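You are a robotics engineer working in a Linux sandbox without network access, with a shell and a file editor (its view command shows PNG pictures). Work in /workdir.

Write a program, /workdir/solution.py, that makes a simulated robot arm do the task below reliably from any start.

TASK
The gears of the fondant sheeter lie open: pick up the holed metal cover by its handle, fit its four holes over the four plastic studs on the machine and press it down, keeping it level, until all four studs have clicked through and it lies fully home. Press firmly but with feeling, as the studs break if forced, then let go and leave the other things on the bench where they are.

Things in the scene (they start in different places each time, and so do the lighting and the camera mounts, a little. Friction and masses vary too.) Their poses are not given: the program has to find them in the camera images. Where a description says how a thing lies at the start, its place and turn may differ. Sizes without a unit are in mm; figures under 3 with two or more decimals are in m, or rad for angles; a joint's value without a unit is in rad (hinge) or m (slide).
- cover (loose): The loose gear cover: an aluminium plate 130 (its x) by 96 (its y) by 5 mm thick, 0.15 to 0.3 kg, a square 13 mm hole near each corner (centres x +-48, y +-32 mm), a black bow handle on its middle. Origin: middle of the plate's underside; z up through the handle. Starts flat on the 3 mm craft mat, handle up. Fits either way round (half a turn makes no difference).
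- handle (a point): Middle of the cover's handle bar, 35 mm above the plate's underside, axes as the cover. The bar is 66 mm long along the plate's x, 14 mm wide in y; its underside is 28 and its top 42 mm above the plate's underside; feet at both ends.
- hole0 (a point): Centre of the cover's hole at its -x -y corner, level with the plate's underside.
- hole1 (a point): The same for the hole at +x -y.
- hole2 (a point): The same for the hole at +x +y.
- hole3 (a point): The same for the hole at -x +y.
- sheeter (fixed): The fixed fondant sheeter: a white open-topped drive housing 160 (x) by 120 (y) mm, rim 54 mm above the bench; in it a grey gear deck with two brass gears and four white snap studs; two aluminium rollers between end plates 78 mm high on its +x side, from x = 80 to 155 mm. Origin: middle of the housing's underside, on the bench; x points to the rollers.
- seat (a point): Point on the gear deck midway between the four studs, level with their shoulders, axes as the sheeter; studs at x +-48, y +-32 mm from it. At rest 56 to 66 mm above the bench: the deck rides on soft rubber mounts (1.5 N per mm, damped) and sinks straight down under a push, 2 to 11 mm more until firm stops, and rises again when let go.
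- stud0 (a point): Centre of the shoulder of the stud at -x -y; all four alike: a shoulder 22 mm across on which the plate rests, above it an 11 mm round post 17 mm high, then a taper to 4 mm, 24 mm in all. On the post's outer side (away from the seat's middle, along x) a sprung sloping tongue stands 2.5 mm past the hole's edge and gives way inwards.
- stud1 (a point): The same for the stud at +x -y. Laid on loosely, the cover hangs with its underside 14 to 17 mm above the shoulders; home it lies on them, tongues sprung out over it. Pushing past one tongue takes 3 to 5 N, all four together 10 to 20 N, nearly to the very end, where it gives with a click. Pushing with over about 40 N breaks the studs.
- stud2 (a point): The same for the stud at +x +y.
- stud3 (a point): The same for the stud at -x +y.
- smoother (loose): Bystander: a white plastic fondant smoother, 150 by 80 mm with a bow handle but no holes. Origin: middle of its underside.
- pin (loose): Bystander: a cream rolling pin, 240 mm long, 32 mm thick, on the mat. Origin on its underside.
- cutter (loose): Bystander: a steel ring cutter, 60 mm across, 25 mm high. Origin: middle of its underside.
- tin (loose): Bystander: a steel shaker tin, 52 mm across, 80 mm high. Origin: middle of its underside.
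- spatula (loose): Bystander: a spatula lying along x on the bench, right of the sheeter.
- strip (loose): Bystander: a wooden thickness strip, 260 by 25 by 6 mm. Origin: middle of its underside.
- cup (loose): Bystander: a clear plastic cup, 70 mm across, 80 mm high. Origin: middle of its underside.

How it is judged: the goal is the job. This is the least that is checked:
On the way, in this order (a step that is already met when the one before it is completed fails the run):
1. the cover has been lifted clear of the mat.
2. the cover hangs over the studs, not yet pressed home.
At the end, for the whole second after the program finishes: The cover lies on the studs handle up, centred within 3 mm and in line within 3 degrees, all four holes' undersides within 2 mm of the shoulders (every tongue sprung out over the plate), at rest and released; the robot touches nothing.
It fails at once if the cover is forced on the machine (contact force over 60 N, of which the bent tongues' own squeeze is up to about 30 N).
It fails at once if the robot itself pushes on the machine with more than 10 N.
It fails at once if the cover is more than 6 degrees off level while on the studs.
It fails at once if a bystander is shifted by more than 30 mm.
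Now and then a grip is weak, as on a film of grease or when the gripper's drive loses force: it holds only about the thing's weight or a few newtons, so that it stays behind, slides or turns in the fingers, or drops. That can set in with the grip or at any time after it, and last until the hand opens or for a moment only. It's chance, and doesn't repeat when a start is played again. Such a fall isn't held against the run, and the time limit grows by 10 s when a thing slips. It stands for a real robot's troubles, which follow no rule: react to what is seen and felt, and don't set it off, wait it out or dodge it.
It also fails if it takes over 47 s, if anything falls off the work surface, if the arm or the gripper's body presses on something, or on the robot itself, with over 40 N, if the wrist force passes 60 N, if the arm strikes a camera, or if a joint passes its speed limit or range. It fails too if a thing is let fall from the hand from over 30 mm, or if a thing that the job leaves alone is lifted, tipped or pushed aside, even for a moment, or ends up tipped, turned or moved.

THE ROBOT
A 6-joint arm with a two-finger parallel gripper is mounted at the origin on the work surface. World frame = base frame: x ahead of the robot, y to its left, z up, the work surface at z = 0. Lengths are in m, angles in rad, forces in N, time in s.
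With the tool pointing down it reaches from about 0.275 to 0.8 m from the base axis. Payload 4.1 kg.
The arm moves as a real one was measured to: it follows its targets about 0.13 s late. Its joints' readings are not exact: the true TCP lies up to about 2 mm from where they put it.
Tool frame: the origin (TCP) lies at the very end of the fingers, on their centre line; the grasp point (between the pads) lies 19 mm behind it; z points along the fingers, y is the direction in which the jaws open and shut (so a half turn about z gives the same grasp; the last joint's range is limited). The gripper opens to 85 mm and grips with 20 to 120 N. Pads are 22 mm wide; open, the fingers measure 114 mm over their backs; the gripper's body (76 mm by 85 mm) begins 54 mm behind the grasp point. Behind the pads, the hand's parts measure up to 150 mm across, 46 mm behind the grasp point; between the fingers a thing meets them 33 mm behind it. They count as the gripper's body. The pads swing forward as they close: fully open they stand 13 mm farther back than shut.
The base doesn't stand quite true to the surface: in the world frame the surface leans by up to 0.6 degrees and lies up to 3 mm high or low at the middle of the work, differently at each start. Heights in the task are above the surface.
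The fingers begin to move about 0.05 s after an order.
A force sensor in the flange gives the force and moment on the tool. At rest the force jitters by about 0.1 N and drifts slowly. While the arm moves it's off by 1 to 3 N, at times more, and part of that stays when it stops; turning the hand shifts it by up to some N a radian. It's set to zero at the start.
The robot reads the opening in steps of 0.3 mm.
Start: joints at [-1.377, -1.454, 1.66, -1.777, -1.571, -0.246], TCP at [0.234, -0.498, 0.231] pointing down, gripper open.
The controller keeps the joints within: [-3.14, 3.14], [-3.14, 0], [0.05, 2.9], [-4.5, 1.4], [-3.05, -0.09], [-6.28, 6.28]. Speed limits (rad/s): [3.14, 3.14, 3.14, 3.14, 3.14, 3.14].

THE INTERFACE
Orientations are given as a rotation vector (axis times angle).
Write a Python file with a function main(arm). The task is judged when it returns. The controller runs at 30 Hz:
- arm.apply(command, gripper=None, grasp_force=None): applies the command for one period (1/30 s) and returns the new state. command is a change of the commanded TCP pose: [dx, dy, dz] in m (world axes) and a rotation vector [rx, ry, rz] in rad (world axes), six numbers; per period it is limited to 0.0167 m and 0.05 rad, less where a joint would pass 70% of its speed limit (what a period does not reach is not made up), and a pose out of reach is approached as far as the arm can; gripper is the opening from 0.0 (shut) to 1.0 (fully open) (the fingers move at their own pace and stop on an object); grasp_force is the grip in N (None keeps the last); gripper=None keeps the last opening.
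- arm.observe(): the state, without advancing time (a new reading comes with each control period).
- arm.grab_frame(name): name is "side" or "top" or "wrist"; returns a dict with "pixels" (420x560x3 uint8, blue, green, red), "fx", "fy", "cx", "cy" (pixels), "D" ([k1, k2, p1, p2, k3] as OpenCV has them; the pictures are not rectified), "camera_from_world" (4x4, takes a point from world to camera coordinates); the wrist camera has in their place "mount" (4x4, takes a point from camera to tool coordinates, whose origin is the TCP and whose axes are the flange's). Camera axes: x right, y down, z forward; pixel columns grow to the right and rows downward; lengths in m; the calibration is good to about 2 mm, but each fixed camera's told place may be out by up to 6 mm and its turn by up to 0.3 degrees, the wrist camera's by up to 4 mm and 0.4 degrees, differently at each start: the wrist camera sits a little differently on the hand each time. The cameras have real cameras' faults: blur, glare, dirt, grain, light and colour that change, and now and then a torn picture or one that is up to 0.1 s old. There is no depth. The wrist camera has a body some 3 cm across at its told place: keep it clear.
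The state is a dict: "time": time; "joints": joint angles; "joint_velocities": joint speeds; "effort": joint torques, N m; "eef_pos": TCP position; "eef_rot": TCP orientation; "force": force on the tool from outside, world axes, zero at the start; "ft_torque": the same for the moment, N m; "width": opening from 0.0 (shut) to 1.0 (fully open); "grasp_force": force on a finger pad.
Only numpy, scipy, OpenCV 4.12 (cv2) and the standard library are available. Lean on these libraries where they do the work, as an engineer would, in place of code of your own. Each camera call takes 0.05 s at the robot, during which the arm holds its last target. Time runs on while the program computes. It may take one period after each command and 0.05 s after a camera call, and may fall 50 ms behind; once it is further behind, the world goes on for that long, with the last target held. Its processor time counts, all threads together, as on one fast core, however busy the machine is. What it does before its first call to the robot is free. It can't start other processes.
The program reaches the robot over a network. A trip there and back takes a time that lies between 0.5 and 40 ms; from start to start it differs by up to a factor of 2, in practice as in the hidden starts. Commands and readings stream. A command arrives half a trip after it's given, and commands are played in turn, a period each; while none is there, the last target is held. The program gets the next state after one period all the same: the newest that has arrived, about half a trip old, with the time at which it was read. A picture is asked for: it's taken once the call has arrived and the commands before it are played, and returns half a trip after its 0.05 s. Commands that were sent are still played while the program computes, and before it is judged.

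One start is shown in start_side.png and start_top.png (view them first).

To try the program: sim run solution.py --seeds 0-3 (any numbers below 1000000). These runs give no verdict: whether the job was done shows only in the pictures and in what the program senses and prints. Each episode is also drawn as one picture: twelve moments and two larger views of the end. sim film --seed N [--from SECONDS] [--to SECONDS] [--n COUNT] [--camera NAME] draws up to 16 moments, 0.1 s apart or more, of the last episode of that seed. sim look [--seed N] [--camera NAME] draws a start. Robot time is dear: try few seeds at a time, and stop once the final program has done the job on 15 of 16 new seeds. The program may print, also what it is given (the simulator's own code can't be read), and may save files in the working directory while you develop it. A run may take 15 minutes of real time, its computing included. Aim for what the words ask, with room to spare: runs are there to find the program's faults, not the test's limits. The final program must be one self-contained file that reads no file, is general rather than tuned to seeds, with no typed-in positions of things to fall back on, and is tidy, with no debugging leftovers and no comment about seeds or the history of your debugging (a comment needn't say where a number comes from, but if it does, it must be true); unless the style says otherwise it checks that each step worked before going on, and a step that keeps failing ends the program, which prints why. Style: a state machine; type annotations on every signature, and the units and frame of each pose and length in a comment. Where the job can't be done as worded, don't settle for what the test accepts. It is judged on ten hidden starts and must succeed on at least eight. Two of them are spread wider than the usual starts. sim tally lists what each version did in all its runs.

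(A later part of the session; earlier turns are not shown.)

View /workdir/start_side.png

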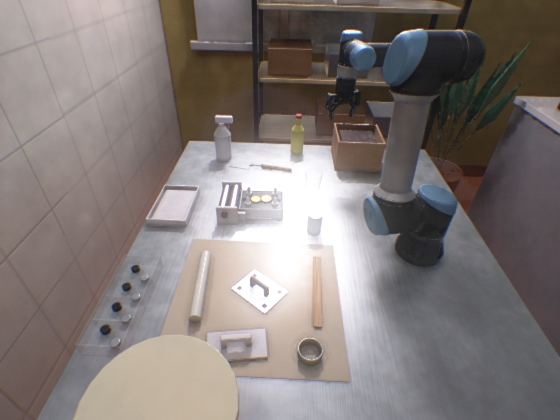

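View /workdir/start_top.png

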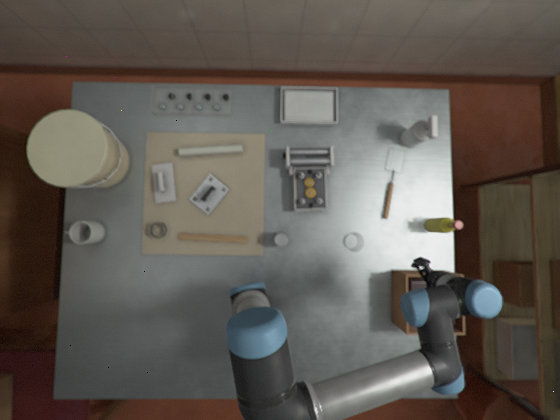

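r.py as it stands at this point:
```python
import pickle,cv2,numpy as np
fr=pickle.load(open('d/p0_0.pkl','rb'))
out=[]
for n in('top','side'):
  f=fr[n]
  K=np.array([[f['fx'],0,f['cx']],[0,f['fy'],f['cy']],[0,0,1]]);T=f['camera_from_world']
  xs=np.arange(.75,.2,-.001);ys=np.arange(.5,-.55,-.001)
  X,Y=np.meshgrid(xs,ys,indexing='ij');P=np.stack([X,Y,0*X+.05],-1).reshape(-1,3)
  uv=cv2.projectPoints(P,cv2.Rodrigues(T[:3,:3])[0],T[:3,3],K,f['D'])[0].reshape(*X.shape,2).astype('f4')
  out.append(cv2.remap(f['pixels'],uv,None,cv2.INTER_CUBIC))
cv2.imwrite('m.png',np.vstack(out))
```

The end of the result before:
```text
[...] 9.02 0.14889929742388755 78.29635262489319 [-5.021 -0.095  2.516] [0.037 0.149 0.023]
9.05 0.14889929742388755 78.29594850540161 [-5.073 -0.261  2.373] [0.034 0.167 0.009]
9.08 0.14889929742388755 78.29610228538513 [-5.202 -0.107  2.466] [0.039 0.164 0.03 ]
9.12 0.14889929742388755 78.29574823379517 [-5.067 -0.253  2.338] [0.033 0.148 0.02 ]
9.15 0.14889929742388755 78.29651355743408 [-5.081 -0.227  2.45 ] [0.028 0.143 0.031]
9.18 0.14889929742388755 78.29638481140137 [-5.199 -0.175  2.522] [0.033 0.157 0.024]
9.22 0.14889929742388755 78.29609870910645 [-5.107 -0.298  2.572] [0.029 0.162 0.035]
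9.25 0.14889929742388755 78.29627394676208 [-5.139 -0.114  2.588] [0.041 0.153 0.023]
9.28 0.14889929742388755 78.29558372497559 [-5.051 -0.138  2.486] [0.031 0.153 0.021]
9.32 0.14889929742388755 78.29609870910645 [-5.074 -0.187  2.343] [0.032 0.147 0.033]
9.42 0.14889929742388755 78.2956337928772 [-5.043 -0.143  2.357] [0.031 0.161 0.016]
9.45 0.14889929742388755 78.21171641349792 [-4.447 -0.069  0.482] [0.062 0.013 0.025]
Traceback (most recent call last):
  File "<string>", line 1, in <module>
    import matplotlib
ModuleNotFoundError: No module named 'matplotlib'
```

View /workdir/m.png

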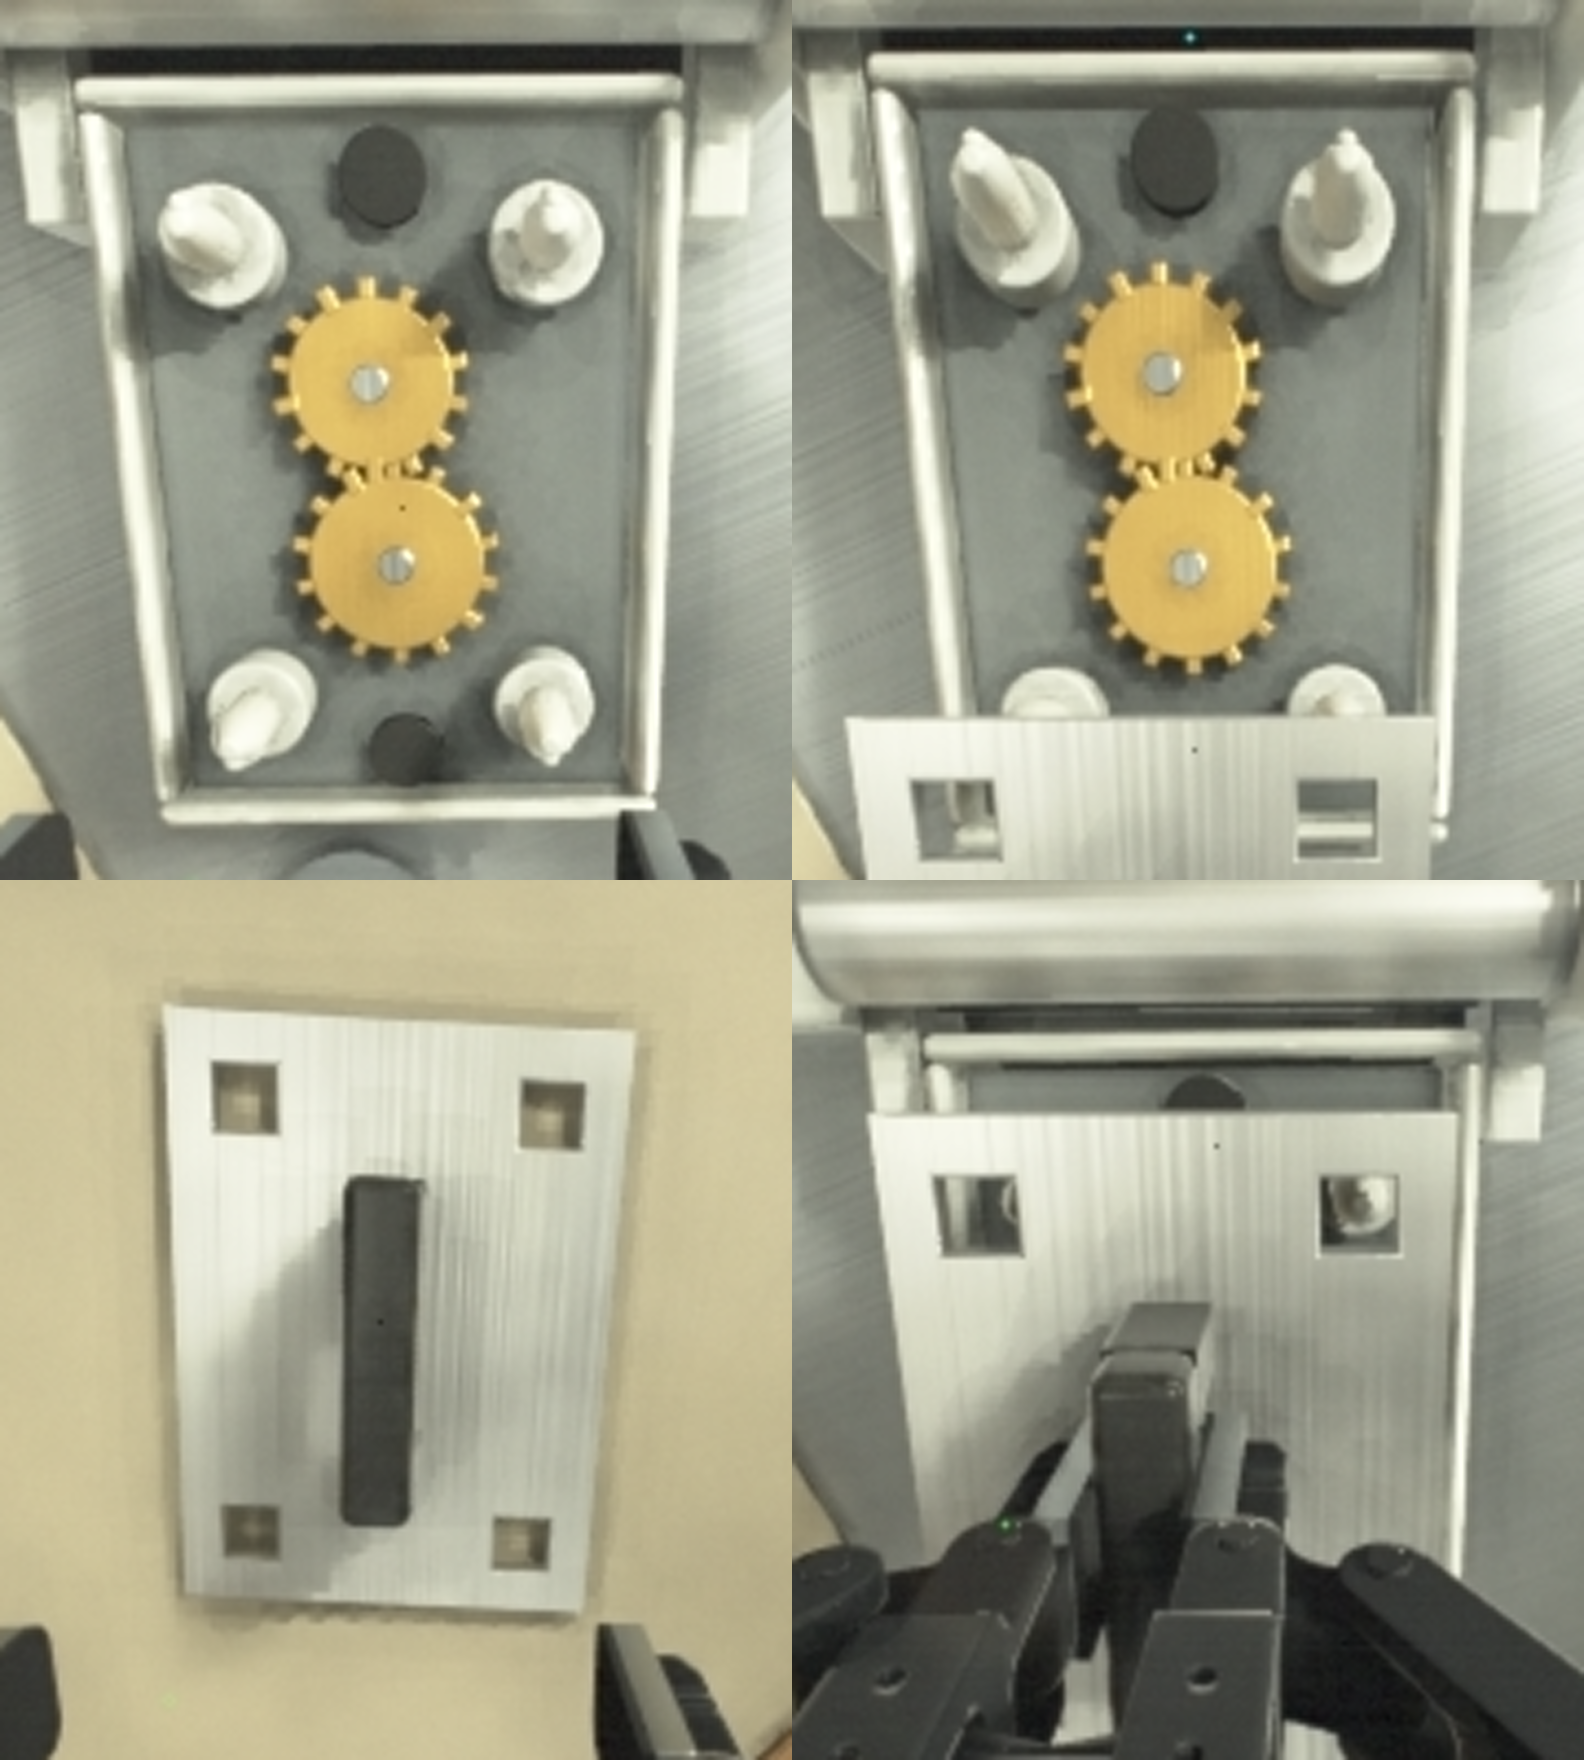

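```bash
cd /workdir; mkdir -p looks; for s in $(seq 1 40); do p=$(sim look --seed $s --camera top | cut -d' ' -f2); mv $p looks/top_$s.png; done
cat > vis.py <<'E'
"""Fit the gear cover on the fondant sheeter's four snap studs.

The fixed cameras find the cover and the seat roughly. The wrist camera then measures the
studs and, at the same turn of the hand, the cover in the fingers, so that the error of its
mount cancels. The cover is pressed home under force control and inspected after release.

Units: m, rad, N, s; px for pictures. A pose is a 4x4 matrix that takes points from a thing's
own frame to the world (base) frame, unless its comment names another frame.
"""
from __future__ import annotations

from dataclasses import dataclass
from enum import Enum, auto
from typing import Any, Callable, Sequence

import cv2
import numpy as np
from scipy.ndimage import gaussian_filter1d, maximum_filter
from scipy.optimize import least_squares
from scipy.spatial.transform import Rotation

Array = np.ndarray
cv2.setNumThreads(1)

# Shapes, m, in the cover's frame (origin under the plate) or the seat's (level with the shoulders).
CORNERS = np.array([[-1, -1], [1, -1], [1, 1], [-1, 1]])
STUDS_XY = CORNERS * [0.048, 0.032]  # the holes lie likewise
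PLATE_HALF = np.array([0.065, 0.048])
PLATE_TOP = 0.005
HOLE_HALF = np.array([0.0065, 0.0065])
BAR_HALF = np.array([0.033, 0.007])
BAR_MIDDLE, BAR_TOP = 0.035, 0.042
SHOULDER_RADIUS, POST_RADIUS, TIP_RADIUS = 0.011, 0.0055, 0.002
POST_TOP, STUD_TOP = 0.017, 0.024

# Nominal heights, m, world z.
MAT_Z, SEAT_Z = 0.003, 0.061


# ---------------------------------------------------------------- geometry

def pose_at(position: Sequence[float] | Array, yaw: float | Array = 0.0) -> Array:
    """Level pose(s) from position(s) (m) and turn(s) about z (rad), both in the parent frame."""
    position = np.asarray(position, float)
    pose = np.tile(np.eye(4), position.shape[:-1] + (1, 1))
    pose[..., 0, 0] = pose[..., 1, 1] = np.cos(yaw)
    pose[..., 1, 0], pose[..., 0, 1] = np.sin(yaw), -np.sin(yaw)
    pose[..., :3, 3] = position
    return pose


def nudged(pose: Array, step: Array, pivot_z: float = 0.0) -> Array:
    """Pose(s) moved by step(s) [shift m, rotation vector rad] in the pose's own frame,
    turning about the point pivot_z (m) up its own z axis."""
    change = pose_at(step[..., :3])
    change[..., :3, :3] = Rotation.from_rotvec(step[..., 3:]).as_matrix()
    change[..., :3, 3] += pivot_z * (np.array([0, 0, 1]) - change[..., :3, 2])
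    return pose @ change


def transform(pose: Array, points: Array) -> Array:
    """Points (m) taken from the frame of the pose(s) to the parent frame."""
    return points @ np.swapaxes(pose[..., :3, :3], -1, -2) + pose[..., None, :3, 3]


def difference(goal: Array, start: Array) -> Array:
    """[shift m, rotation vector rad] from one pose to another, in the parent frame's axes."""
    turn = Rotation.from_matrix(goal[:3, :3] @ start[:3, :3].T).as_rotvec()
    return np.r_[goal[:3, 3] - start[:3, 3], turn]


def yaw_of(pose: Array) -> float:
    """Heading of the pose's x axis, rad, in the parent frame."""
    return float(np.arctan2(pose[1, 0], pose[0, 0]))


def tilt_of(pose: Array) -> float:
    """Angle between the pose's z axis and the parent frame's, rad."""
    return float(np.arccos(np.clip(pose[2, 2], -1, 1)))


def facing(pose: Array, yaw: float) -> Array:
    """The pose or its half-turn twin, whichever heads nearer to yaw (rad, world)."""
    return pose if np.cos(yaw_of(pose) - yaw) >= 0 else pose @ pose_at([0, 0, 0], np.pi)


def at_height(xy: Array, z: float) -> Array:
    """Plane points (m) with the height z (m) appended, in the same frame."""
    xy = np.asarray(xy, float)
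    return np.concatenate([xy, np.full(xy.shape[:-1] + (1,), z)], axis=-1)


def grid(*axes: Sequence[float] | Array) -> Array:
    """All combinations of the axes' values, one a row."""
    return np.stack(np.meshgrid(*axes, indexing="ij"), axis=-1).reshape(-1, len(axes))


def unit(angle: Array) -> Array:
    """Plane unit vectors at the angles (rad)."""
    return np.stack([np.cos(angle), np.sin(angle)], axis=-1)


# ---------------------------------------------------------------- pictures

class View:
    """A calibrated picture, in Lab colours."""

    def __init__(self, frame: dict[str, Any], tool: Array) -> None:
        """tool: the TCP's pose (world) when the picture was taken."""
        self.lab = cv2.cvtColor(frame["pixels"], cv2.COLOR_BGR2Lab).astype(np.float32)
        self.focal = np.array([frame["fx"], frame["fy"]])  # px
        self.centre = np.array([frame["cx"], frame["cy"]])  # px
        self.distortion = np.asarray(frame["D"])
        self.tool = tool
        # The camera's pose, world.
        self.pose = tool @ frame["mount"] if "mount" in frame else np.linalg.inv(frame["camera_from_world"])

    def project(self, points: Array) -> Array:
        """Pixels of points (m, world). cv2.projectPoints is too slow for the searches' many points."""
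        local = (points - self.pose[:3, 3]) @ self.pose[:3, :3]
        xy = local[..., :2] / np.maximum(local[..., 2:], 1e-3)
        if self.distortion.any():
            k1, k2, p1, p2, k3 = self.distortion
            r2 = xy[..., :1] ** 2 + xy[..., 1:] ** 2
            skew = np.array([p2, p1])
            xy = xy * (1 + r2 * (k1 + r2 * (k2 + r2 * k3)) + 2 * (xy @ skew)[..., None]) + r2 * skew
        return xy * self.focal + self.centre

    def sample(self, pixels: Array, blur: float = 0.0) -> Array:
        """Colours at the pixels, after a blur of that many px."""
        image = cv2.GaussianBlur(self.lab, (0, 0), blur) if blur else self.lab
        table = pixels.reshape(len(pixels), -1, 2).astype(np.float32)
        colours = cv2.remap(image, table, None, cv2.INTER_LINEAR, borderMode=cv2.BORDER_REPLICATE)
        return colours.reshape(pixels.shape[:-1] + (3,))

    def patches(self, poses: Array, points: Array) -> Array:
        """Colours [pose, patch, point] of a thing's points [patch, point] (m, its frame) at each pose."""
        colours = self.sample(self.project(transform(poses, points.reshape(-1, 3))), blur=0.7)
        return colours.reshape((len(poses),) + points.shape)


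# ---------------------------------------------------------------- coarse search

def outline(half: Array, z: float, count: int, span: float = 0.8) -> Array:
    """Points [side, point] (m) on the middle part (span) of a centred rectangle's sides at height z."""
    start, end = CORNERS * half, np.roll(CORNERS, -1, axis=0) * half
    along = 0.5 + span * np.linspace(-0.5, 0.5, count)[None, :, None]
    return at_height(start[:, None] + along * (end - start)[:, None], z)


def evidence(contrast: Array) -> Array:
    """Mean log contrast over the last axis: high only if every feature shows."""
    return np.log1p(np.clip(contrast, 0, 60) / 3).mean(axis=-1)


def cover_score(view: View, poses: Array) -> Array:
    """How much each pose (world) looks like an even plate with four holes and a dark bar."""
    holes = at_height(STUDS_XY, 0)[:, None]
    inside = view.patches(poses, outline(PLATE_HALF - 0.004, PLATE_TOP, 6))
    outside = view.patches(poses, outline(PLATE_HALF + 0.004, PLATE_TOP, 6))
    hole = view.patches(poses, holes + at_height(CORNERS * 0.003, PLATE_TOP))
    rim = view.patches(poses, holes + at_height(CORNERS * 0.010, PLATE_TOP))
    bar = view.patches(poses, at_height(grid([-0.025, 0, 0.025], [-0.014, -0.003, 0.003, 0.014]),
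                                        BAR_TOP).reshape(3, 4, 3))[..., 0]
    weight = np.array([1, 2, 2], np.float32)
    side_contrast = np.linalg.norm((inside - outside).mean(axis=2) * weight, axis=-1)
    hole_contrast = np.linalg.norm((rim - hole).mean(axis=2) * weight, axis=-1)
    bar_contrast = (bar[..., 0] + bar[..., 3] - bar[..., 1] - bar[..., 2]) / 2
    return (evidence(side_contrast - 0.5 * inside[..., 0].std(axis=2))
            + evidence(hole_contrast - rim[..., 0].std(axis=2)) + evidence(bar_contrast)) / 3


def seat_score(view: View, poses: Array) -> Array:
    """How much each pose (world) looks like four white studs around brass gears."""
    studs = at_height(STUDS_XY, 0)[:, None]
    around = unit(np.arange(8) * np.pi / 4)
    stud = view.patches(poses, studs + at_height(0.006 * around, 0))
    deck = view.patches(poses, studs + at_height(0.016 * around, 0))
    gear = view.patches(poses, at_height([[[-0.02, 0]], [[0.02, 0]]] + 0.010 * around, -0.004))
    stud_contrast = (stud - deck)[..., 0].mean(axis=2)
    gear_contrast = gear[..., 2].mean(axis=2) - deck[..., 2].mean(axis=2).max(axis=1, keepdims=True)
    return (evidence(stud_contrast) + evidence(gear_contrast)) / 2


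@dataclass(frozen=True)
class Looks:
    """How to search for a thing: a blob at its middle proposes places, a score judges poses."""
    blob_colour: tuple[float, float, float]  # Lab direction in which the blob stands out
    blob_size: float  # m
    blob_z: float  # m, the thing's frame
    score: Callable[[View, Array], Array]


COVER_LOOKS = Looks((-1, 0, 0), 0.008, BAR_TOP, cover_score)
SEAT_LOOKS = Looks((0, 0, 1), 0.018, 0.0, seat_score)


def polish(view: View, looks: Looks, pose: Array, spread: Sequence[float], rounds: int,
           count: int) -> tuple[float, Array]:
    """Best (score, pose in world) by a cross-entropy search; spread is [m, rad] in the pose's frame."""
    random = np.random.default_rng(0)
    mean, covariance = np.zeros(6), np.diag(np.square(spread))
    for _ in range(rounds):
        steps = np.vstack([mean, random.multivariate_normal(mean, covariance, count)])
        poses = nudged(pose, steps, looks.blob_z)
        scores = looks.score(view, poses)
        elite = steps[np.argsort(-scores)[:count // 10]]
        mean, covariance = elite.mean(axis=0), 0.75 * np.cov(elite.T) + 0.25 * covariance
    return float(scores.max()), poses[scores.argmax()]


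def search(view: View, looks: Looks, middle: Array, reach: Array, z: float,
           blobs: int) -> list[tuple[float, Array]]:
    """Level (score, pose in world) candidates, best first, at height z within middle +- reach (m, world xy)."""
    cell = 0.003  # m
    xs, ys = (np.arange(m - r, m + r, cell) for m, r in zip(middle, reach))
    places = grid(xs, ys, [z]).reshape(len(xs), len(ys), 3)
    plan = view.sample(view.project(places + [0, 0, looks.blob_z]), blur=0.7) @ np.float32(looks.blob_colour)
    sigma = looks.blob_size / cell
    response = cv2.GaussianBlur(plan, (0, 0), sigma) - cv2.GaussianBlur(plan, (0, 0), 2 * sigma)
    peaks = response == maximum_filter(response, 11)
    trials = grid([-0.016, -0.008, 0, 0.008, 0.016], [-0.004, 0.004], [0], np.radians(np.arange(-90, 90, 7.5)))
    offsets = pose_at(0 * trials[:, :3], trials[:, 3]) @ pose_at(trials[:, :3])
    rough = []
    for place in places[peaks][np.argsort(-response[peaks])[:blobs]]:
        poses = pose_at(place) @ offsets
        scores = looks.score(view, poses)
        rough.append((scores.max(), poses[scores.argmax()]))
    rough.sort(key=lambda found: -found[0])
    fine = [polish(view, looks, pose, [0.004, 0.004, 0.004, 0, 0, 0.07], 4, 120) for _, pose in rough[:4]]
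    return sorted(fine, key=lambda found: -found[0])


# ---------------------------------------------------------------- edge fitting

@dataclass
class Edges:
    """Short pieces of a thing's contour, in its own frame."""
    points: Array  # [piece, point], m; the thing lies to the left going along a piece, seen from above
    weight: Array  # [piece]
    bright: bool  # whether the thing is known to be brighter than what lies behind it


def wall_showing(points: Array, eye: Array) -> Array:
    """Apparent width per unit height of the wall under each piece, seen from eye (m, the thing's frame)."""
    outward = np.cross(points[:, -1] - points[:, 0], [0, 0, 1])
    sight = eye - points.mean(axis=1)
    return (outward * sight).sum(axis=1) / np.linalg.norm(outward, axis=1) / sight[:, 2]


def cover_edges(eye: Array) -> Edges:
    """Upper edges of the plate, its holes and the bar, seen from eye (m, cover frame)."""
    plate = outline(PLATE_HALF, PLATE_TOP, 48, 0.94).reshape(-1, 8, 3)
    holes = [outline(HOLE_HALF, PLATE_TOP, 8, 0.65)[:, ::-1] + at_height(xy, 0) for xy in STUDS_XY]
    bar = outline(BAR_HALF, BAR_TOP - 0.001, 16, 0.7).reshape(-1, 8, 3)
    points = np.concatenate([plate, *holes, bar])
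    # Where a wall shows, its lower edge can be mistaken for the upper one.
    weight = np.where(wall_showing(points, eye) > 0.08, 0.4, 1.0)
    weight[-len(bar):] *= 0.5
    return Edges(points, weight, bright=False)


def held_cover_edges(eye: Array) -> Edges:
    """The plate's edges that the closed fingers do not hide, seen from eye (m, cover frame)."""
    edges = cover_edges(eye)
    keep = (edges.points[..., 0].min(axis=1) > -0.022) & (edges.points[:, 0, 2] < BAR_MIDDLE)
    return Edges(edges.points[keep], edges.weight[keep], bright=False)


def stud_edges(eye: Array) -> Edges:
    """The shoulders' rims where they stand out against the deck, seen from eye (m, seat frame)."""
    arcs = SHOULDER_RADIUS * unit(np.linspace(0, 2 * np.pi, 72, endpoint=False).reshape(-1, 3))
    heights = np.linspace(0.004, STUD_TOP, 11)
    radii = np.interp(heights, [0, POST_TOP, STUD_TOP], [POST_RADIUS + 0.002, POST_RADIUS, TIP_RADIUS])
    pieces = []
    for xy in STUDS_XY:
        rim = at_height(xy + arcs, 0)
        scale = eye[2] / (eye[2] - heights)  # casts the post's sections on the shoulder's plane
        sections = eye[:2] + scale[:, None] * (xy - eye[:2])
        gap = np.linalg.norm(rim[:, 1, None, :2] - sections, axis=-1) - scale * radii
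        pieces.append(rim[gap.min(axis=1) > 0.001])
    points = np.concatenate(pieces)
    points = points[wall_showing(points, eye) < 0.08]
    return Edges(points, np.ones(len(points)), bright=True)


def find_edges(view: View, pose: Array, edges: Edges, reach: float) -> tuple[Array, Array, Array]:
    """For each piece at pose (world): the edge found within reach (px), its normal, and its strength."""
    pixels = view.project(transform(pose, edges.points))
    along = pixels[:, -1] - pixels[:, 0]
    normals = along[:, ::-1] * [-1, 1] / np.linalg.norm(along, axis=1, keepdims=True)
    pitch = 0.125  # px
    offsets = np.arange(-reach - 1.5, reach + 1.5 + pitch / 2, pitch)
    profile = view.sample(pixels[:, :, None] + offsets[:, None] * normals[:, None, None]).mean(axis=1)
    slope = gaussian_filter1d(profile, 0.5 / pitch, axis=1, order=1) / pitch
    strength = np.maximum(-slope[..., 0], 0) if edges.bright else np.linalg.norm(slope, axis=-1)
    strength *= (strength == maximum_filter(strength, (1, 5))) & (np.abs(offsets) <= reach)
    best = (strength * np.exp(-(offsets / reach) ** 2)).argmax(axis=1)
    return pixels.mean(axis=1) + offsets[best, None] * normals, normals, strength[np.arange(len(best)), best]


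def fit_edges(view: View, guess: Array, model: Callable[[Array], Edges], spread: Sequence[float],
              reaches: Sequence[float] = (5, 3, 2, 1.5), pivot_z: float = 0.0) -> tuple[float, Array]:
    """(Share of the contour that matches, pose in world) with the model's edges laid on the picture's.
    spread: how far off the guess (world) may be, [m, rad] in its own frame; reaches: px, one a round."""
    step = np.zeros(6)  # in units of the spread
    pose = guess
    for reach in reaches:
        edges = model((np.linalg.inv(pose) @ view.pose)[:3, 3])
        found, normals, strength = find_edges(view, pose, edges, reach)
        weight = edges.weight * np.minimum(strength / 6, 1)
        middles = edges.points.mean(axis=1)

        def misses(trial: Array) -> Array:
            """Distance of each piece from its edge, px."""
            pixels = view.project(transform(nudged(guess, trial * spread, pivot_z), middles))
            return ((pixels - found) * normals).sum(axis=1)

        step = least_squares(lambda trial: np.r_[weight * misses(trial), 0.3 * trial], step,
                             loss="soft_l1", f_scale=reach / 6, max_nfev=12, ftol=1e-3).x
        pose = nudged(guess, step * spread, pivot_z)
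    return float(np.average((np.abs(misses(step)) < 0.7) & (strength > 2), weights=edges.weight)), pose
E
cat > t1.py <<'E'
from vis import *
import pickle,time
np.set_printoptions(precision=2,suppress=True,linewidth=200)
f=pickle.load(open('d/p0_0.pkl','rb'))['top'];out=[]
for s in range(1,41):
    f['pixels']=cv2.imread(f'looks/top_{s}.png');v=View(f,None);t=time.process_time()
    c=search(v,COVER_LOOKS,[.52,0],[.3,.55],MAT_Z,30);e=search(v,SEAT_LOOKS,[.52,0],[.3,.55],SEAT_Z,10)
    print(s,np.array([x[0] for x in c]),np.array([x[0] for x in e]),c[0][1][:2,3],e[0][1][:2,3],round(time.process_time()-t,2))
    im=f['pixels'].copy()
    for r,col in((c,(0,0,255)),(e,(0,255,0))):
        cv2.polylines(im,[np.int32(v.project(transform(r[0][1],at_height(CORNERS*PLATE_HALF,0)))*16)],True,col,1,cv2.LINE_AA,4)
    out.append(im[100:280,110:440])
cv2.imwrite('m.png',np.vstack([np.hstack(out[i:i+5]) for i in range(0,40,5)]))
fr,log=pickle.load(open('d/p1.pkl','rb'))
def T(s):
    p=pose_at(s['eef_pos']);p[:3,:3]=Rotation.from_rotvec(s['eef_rot']).as_matrix();return p
def sh(p): return np.r_[p[:3,3]*1000,Rotation.from_matrix(p[:3,:3]).as_euler('xyz',degrees=True)]
FL=np.diag([1.,-1,-1,1])
for f in fr:
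    v=View(f,T(f['s']));t=time.process_time();g=f['tag']
    if g in('s1','s2','h2'):
        r=search(v,SEAT_LOOKS,[.53,-.15],[.05,.05],SEAT_Z,2)[0];q=fit_edges(v,r[1],stud_edges,[.005,.005,.01,.004,.004,.05])
    elif g in('c1','c2','c3'):
        r=search(v,COVER_LOOKS,[.51,.23],[.05,.05],MAT_Z,3)[0];q=fit_edges(v,r[1],cover_edges,[.005,.005,.01,.05,.05,.05])
    else:
        r=(0,v.tool@FL@pose_at([0,0,-.015]));q=fit_edges(v,r[1],held_cover_edges,[.005,.005,.005,.005,.03,.02],pivot_z=.035);q=(q[0],np.linalg.inv(v.tool@FL)@q[1])
    print(g,round(r[0],2),sh(r[1]),round(q[0],2),sh(q[1]),round(time.process_time()-t,2))
E
OPENBLAS_NUM_THREADS=1 python3 t1.py
```

View /workdir/m.png

```text
1 [2.09 2.08 1.74 1.72] [2.62 1.42 1.36 1.19] [0.57 0.16] [ 0.54 -0.23] 0.35
2 [2.22 2.22 1.6  1.51] [2.44 1.36 1.36 1.21] [0.58 0.14] [ 0.45 -0.33] 0.34
3 [2.26 2.26 1.62 1.61] [2.38 1.37 1.3  1.11] [0.54 0.06] [ 0.47 -0.26] 0.32
4 [2.31 2.3  1.62 1.45] [2.54 1.28 1.25 0.98] [0.51 0.19] [ 0.49 -0.21] 0.32
5 [2.17 2.17 1.66 1.66] [2.62 1.54 1.53 1.43] [0.47 0.14] [ 0.51 -0.13] 0.33
6 [2.15 2.15 2.08 2.01] [2.43 1.45 1.35 1.33] [0.46 0.11] [ 0.52 -0.35] 0.33
7 [2.28 2.28 1.93 1.56] [2.58 1.32 1.31 1.01] [0.57 0.12] [ 0.54 -0.23] 0.34
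8 [2.51 2.51 1.66 1.44] [2.37 1.23 1.19 0.91] [0.51 0.18] [ 0.51 -0.18] 0.35
9 [2.26 2.25 1.89 1.88] [2.58 1.48 1.43 1.24] [0.6 0.1] [ 0.49 -0.18] 0.34
10 [2.58 2.58 1.9  1.73] [2.65 1.35 1.33 0.98] [0.62 0.07] [ 0.58 -0.26] 0.36
11 [2.15 2.15 1.62 1.34] [2.46 1.4  1.25 1.11] [0.43 0.18] [ 0.56 -0.28] 0.39
12 [2.22 1.7  1.67 1.66] [2.64 1.4  1.37 1.3 ] [0.57 0.22] [ 0.55 -0.13] 0.38
13 [2.13 1.84 1.63 1.55] [2.36 1.25 1.21 1.08] [0.59 0.11] [ 0.59 -0.31] 0.37
14 [1.98 1.94 1.93 1.91] [2.5  1.34 1.33 1.31] [ 0.65 -0.34] [ 0.52 -0.33] 0.4
15 [2.03 2.03 1.9  1.72] [2.37 1.35 1.11 0.95] [0.52 0.18] [ 0.6  -0.25] 0.39
16 [1.77 1.76 1.69 1.67] [2.45 1.43 1.31 0.97] [0.57 0.07] [ 0.49 -0.21] 0.41
17 [2.22 2.21 1.96 1.92] [2.55 1.42 1.06 0.97] [0.54 0.11] [ 0.54 -0.27] 0.41
18 [2.3  2.3  1.89 1.87] [2.66 1.78 1.61 1.6 ] [0.58 0.18] [ 0.48 -0.28] 0.4
19 [2.15 2.13 1.88 1.76] [2.48 1.17 1.13 0.99] [0.57 0.18] [ 0.53 -0.28] 0.42
20 [2.04 2.04 1.31 1.25] [2.33 1.31 1.28 1.09] [0.5  0.14] [ 0.52 -0.26] 0.39
21 [2.21 2.21 2.   1.84] [2.48 1.3  1.13 0.95] [0.5  0.12] [ 0.58 -0.23] 0.4
22 [2.37 2.37 2.03 1.83] [2.57 1.36 1.11 1.02] [0.42 0.31] [ 0.46 -0.39] 0.39
23 [2.07 2.06 1.87 1.51] [2.24 0.87 0.84 0.82] [0.53 0.24] [ 0.47 -0.27] 0.38
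24 [1.92 1.92 1.9  1.46] [2.42 1.35 1.35 1.05] [0.46 0.21] [ 0.46 -0.16] 0.38
25 [2.09 1.93 1.85 1.72] [2.32 1.55 1.3  0.83] [ 0.6  -0.39] [ 0.49 -0.35] 0.36
26 [1.97 1.88 1.87 1.68] [2.48 1.44 1.28 1.05] [ 0.7  -0.27] [ 0.59 -0.27] 0.37
27 [2.1  1.85 1.72 1.51] [2.49 1.35 1.29 0.84] [0.57 0.2 ] [ 0.47 -0.22] 0.38
28 [2.07 1.69 1.6  1.44] [2.3  1.23 1.2  0.93] [0.56 0.14] [ 0.49 -0.12] 0.35
29 [2.18 2.17 1.79 1.6 ] [2.46 1.25 0.85 0.81] [0.56 0.08] [ 0.59 -0.32] 0.35
30 [2.11 1.95 1.95 1.74] [2.33 1.63 1.48 0.87] [ 0.62 -0.33] [ 0.5  -0.31] 0.33
31 [2.01 1.54 1.52 1.44] [2.3  1.28 1.24 0.95] [0.5  0.08] [ 0.5  -0.23] 0.34
32 [1.92 1.76 1.64 1.64] [1.98 1.03 0.95 0.81] [0.6 0.2] [ 0.61 -0.29] 0.35
33 [2.04 2.04 1.99 1.62] [2.55 1.43 1.41 1.35] [0.48 0.23] [ 0.59 -0.2 ] 0.34
34 [2.36 2.36 1.84 1.78] [2.52 1.55 1.46 1.36] [0.48 0.19] [ 0.46 -0.22] 0.35
35 [2.14 2.14 1.8  1.74] [2.31 1.56 1.25 1.22] [0.47 0.16] [ 0.49 -0.32] 0.34
36 [2.08 2.08 1.87 1.83] [2.45 1.34 1.34 1.34] [0.55 0.1 ] [ 0.46 -0.17] 0.35
37 [2.34 2.34 1.95 1.88] [2.57 1.49 1.24 1.11] [0.54 0.06] [ 0.44 -0.29] 0.34
38 [1.99 1.99 1.84 1.68] [2.44 1.42 1.4  1.36] [0.59 0.16] [ 0.52 -0.34] 0.34
39 [1.61 1.3  1.19 1.19] [2.05 1.61 0.94 0.86] [0.54 0.09] [ 0.6  -0.28] 0.33
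40 [2.45 2.45 1.95 1.57] [2.49 1.35 1.27 1.18] [0.45 0.14] [ 0.51 -0.32] 0.32
s1 2.83 [ 525.45 -147.96   61.73    0.      0.    -20.64] 0.98 [ 523.13 -148.37   64.69    0.01    0.09  -22.28] 0.03
s2 2.87 [ 525.13 -147.71   58.83    0.      0.    -19.88] 0.98 [ 523.07 -148.87   64.82    0.3     0.1   -22.28] 0.03
c1 2.91 [501.7  233.59   2.14   0.     0.   -39.3 ] 0.99 [502.17 232.81   8.04   0.63   0.3  -38.86] 0.08
c2 2.93 [501.95 233.17   2.7    0.     0.   -39.3 ] 0.96 [502.23 232.3    8.67   0.65   0.51 -38.84] 0.08
c3 2.84 [501.26 231.39   7.65   0.     0.   -39.02] 0.95 [502.44 232.51   8.66   0.6    0.53 -38.83] 0.08
c4 0 [511.99 232.99   3.    -0.     0.   -36.  ] 0.68 [ -3.29   0.89 -17.25  -0.07   2.45  -2.52] 0.01
c5 0 [512.16 233.04   3.19   0.02  -0.02 -36.  ] 0.76 [-3.45 -0.66 -8.36  0.04  1.35  0.53] 0.01
h1 0 [511.9  232.97 114.82  -0.02   0.01 -36.  ] 0.53 [ 2.77 -0.68 -8.46 -0.01  1.06  0.41] 0.01
h2 2.86 [ 525.98 -149.98   66.09    0.      0.    -21.51] 0.68 [ 523.28 -148.95   63.76    0.18    0.16  -22.27] 0.03
h3 0 [ 532.85 -149.93  109.8     0.      0.03  -22.9 ] 0.9 [ 1.85 -0.58 -8.28  0.1   0.77  0.1 ] 0.01
h4 0 [ 532.89 -149.94   94.84    0.      0.03  -22.9 ] 0.83 [ 1.47 -2.04 -5.27  0.11  1.36  0.39] 0.01
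```

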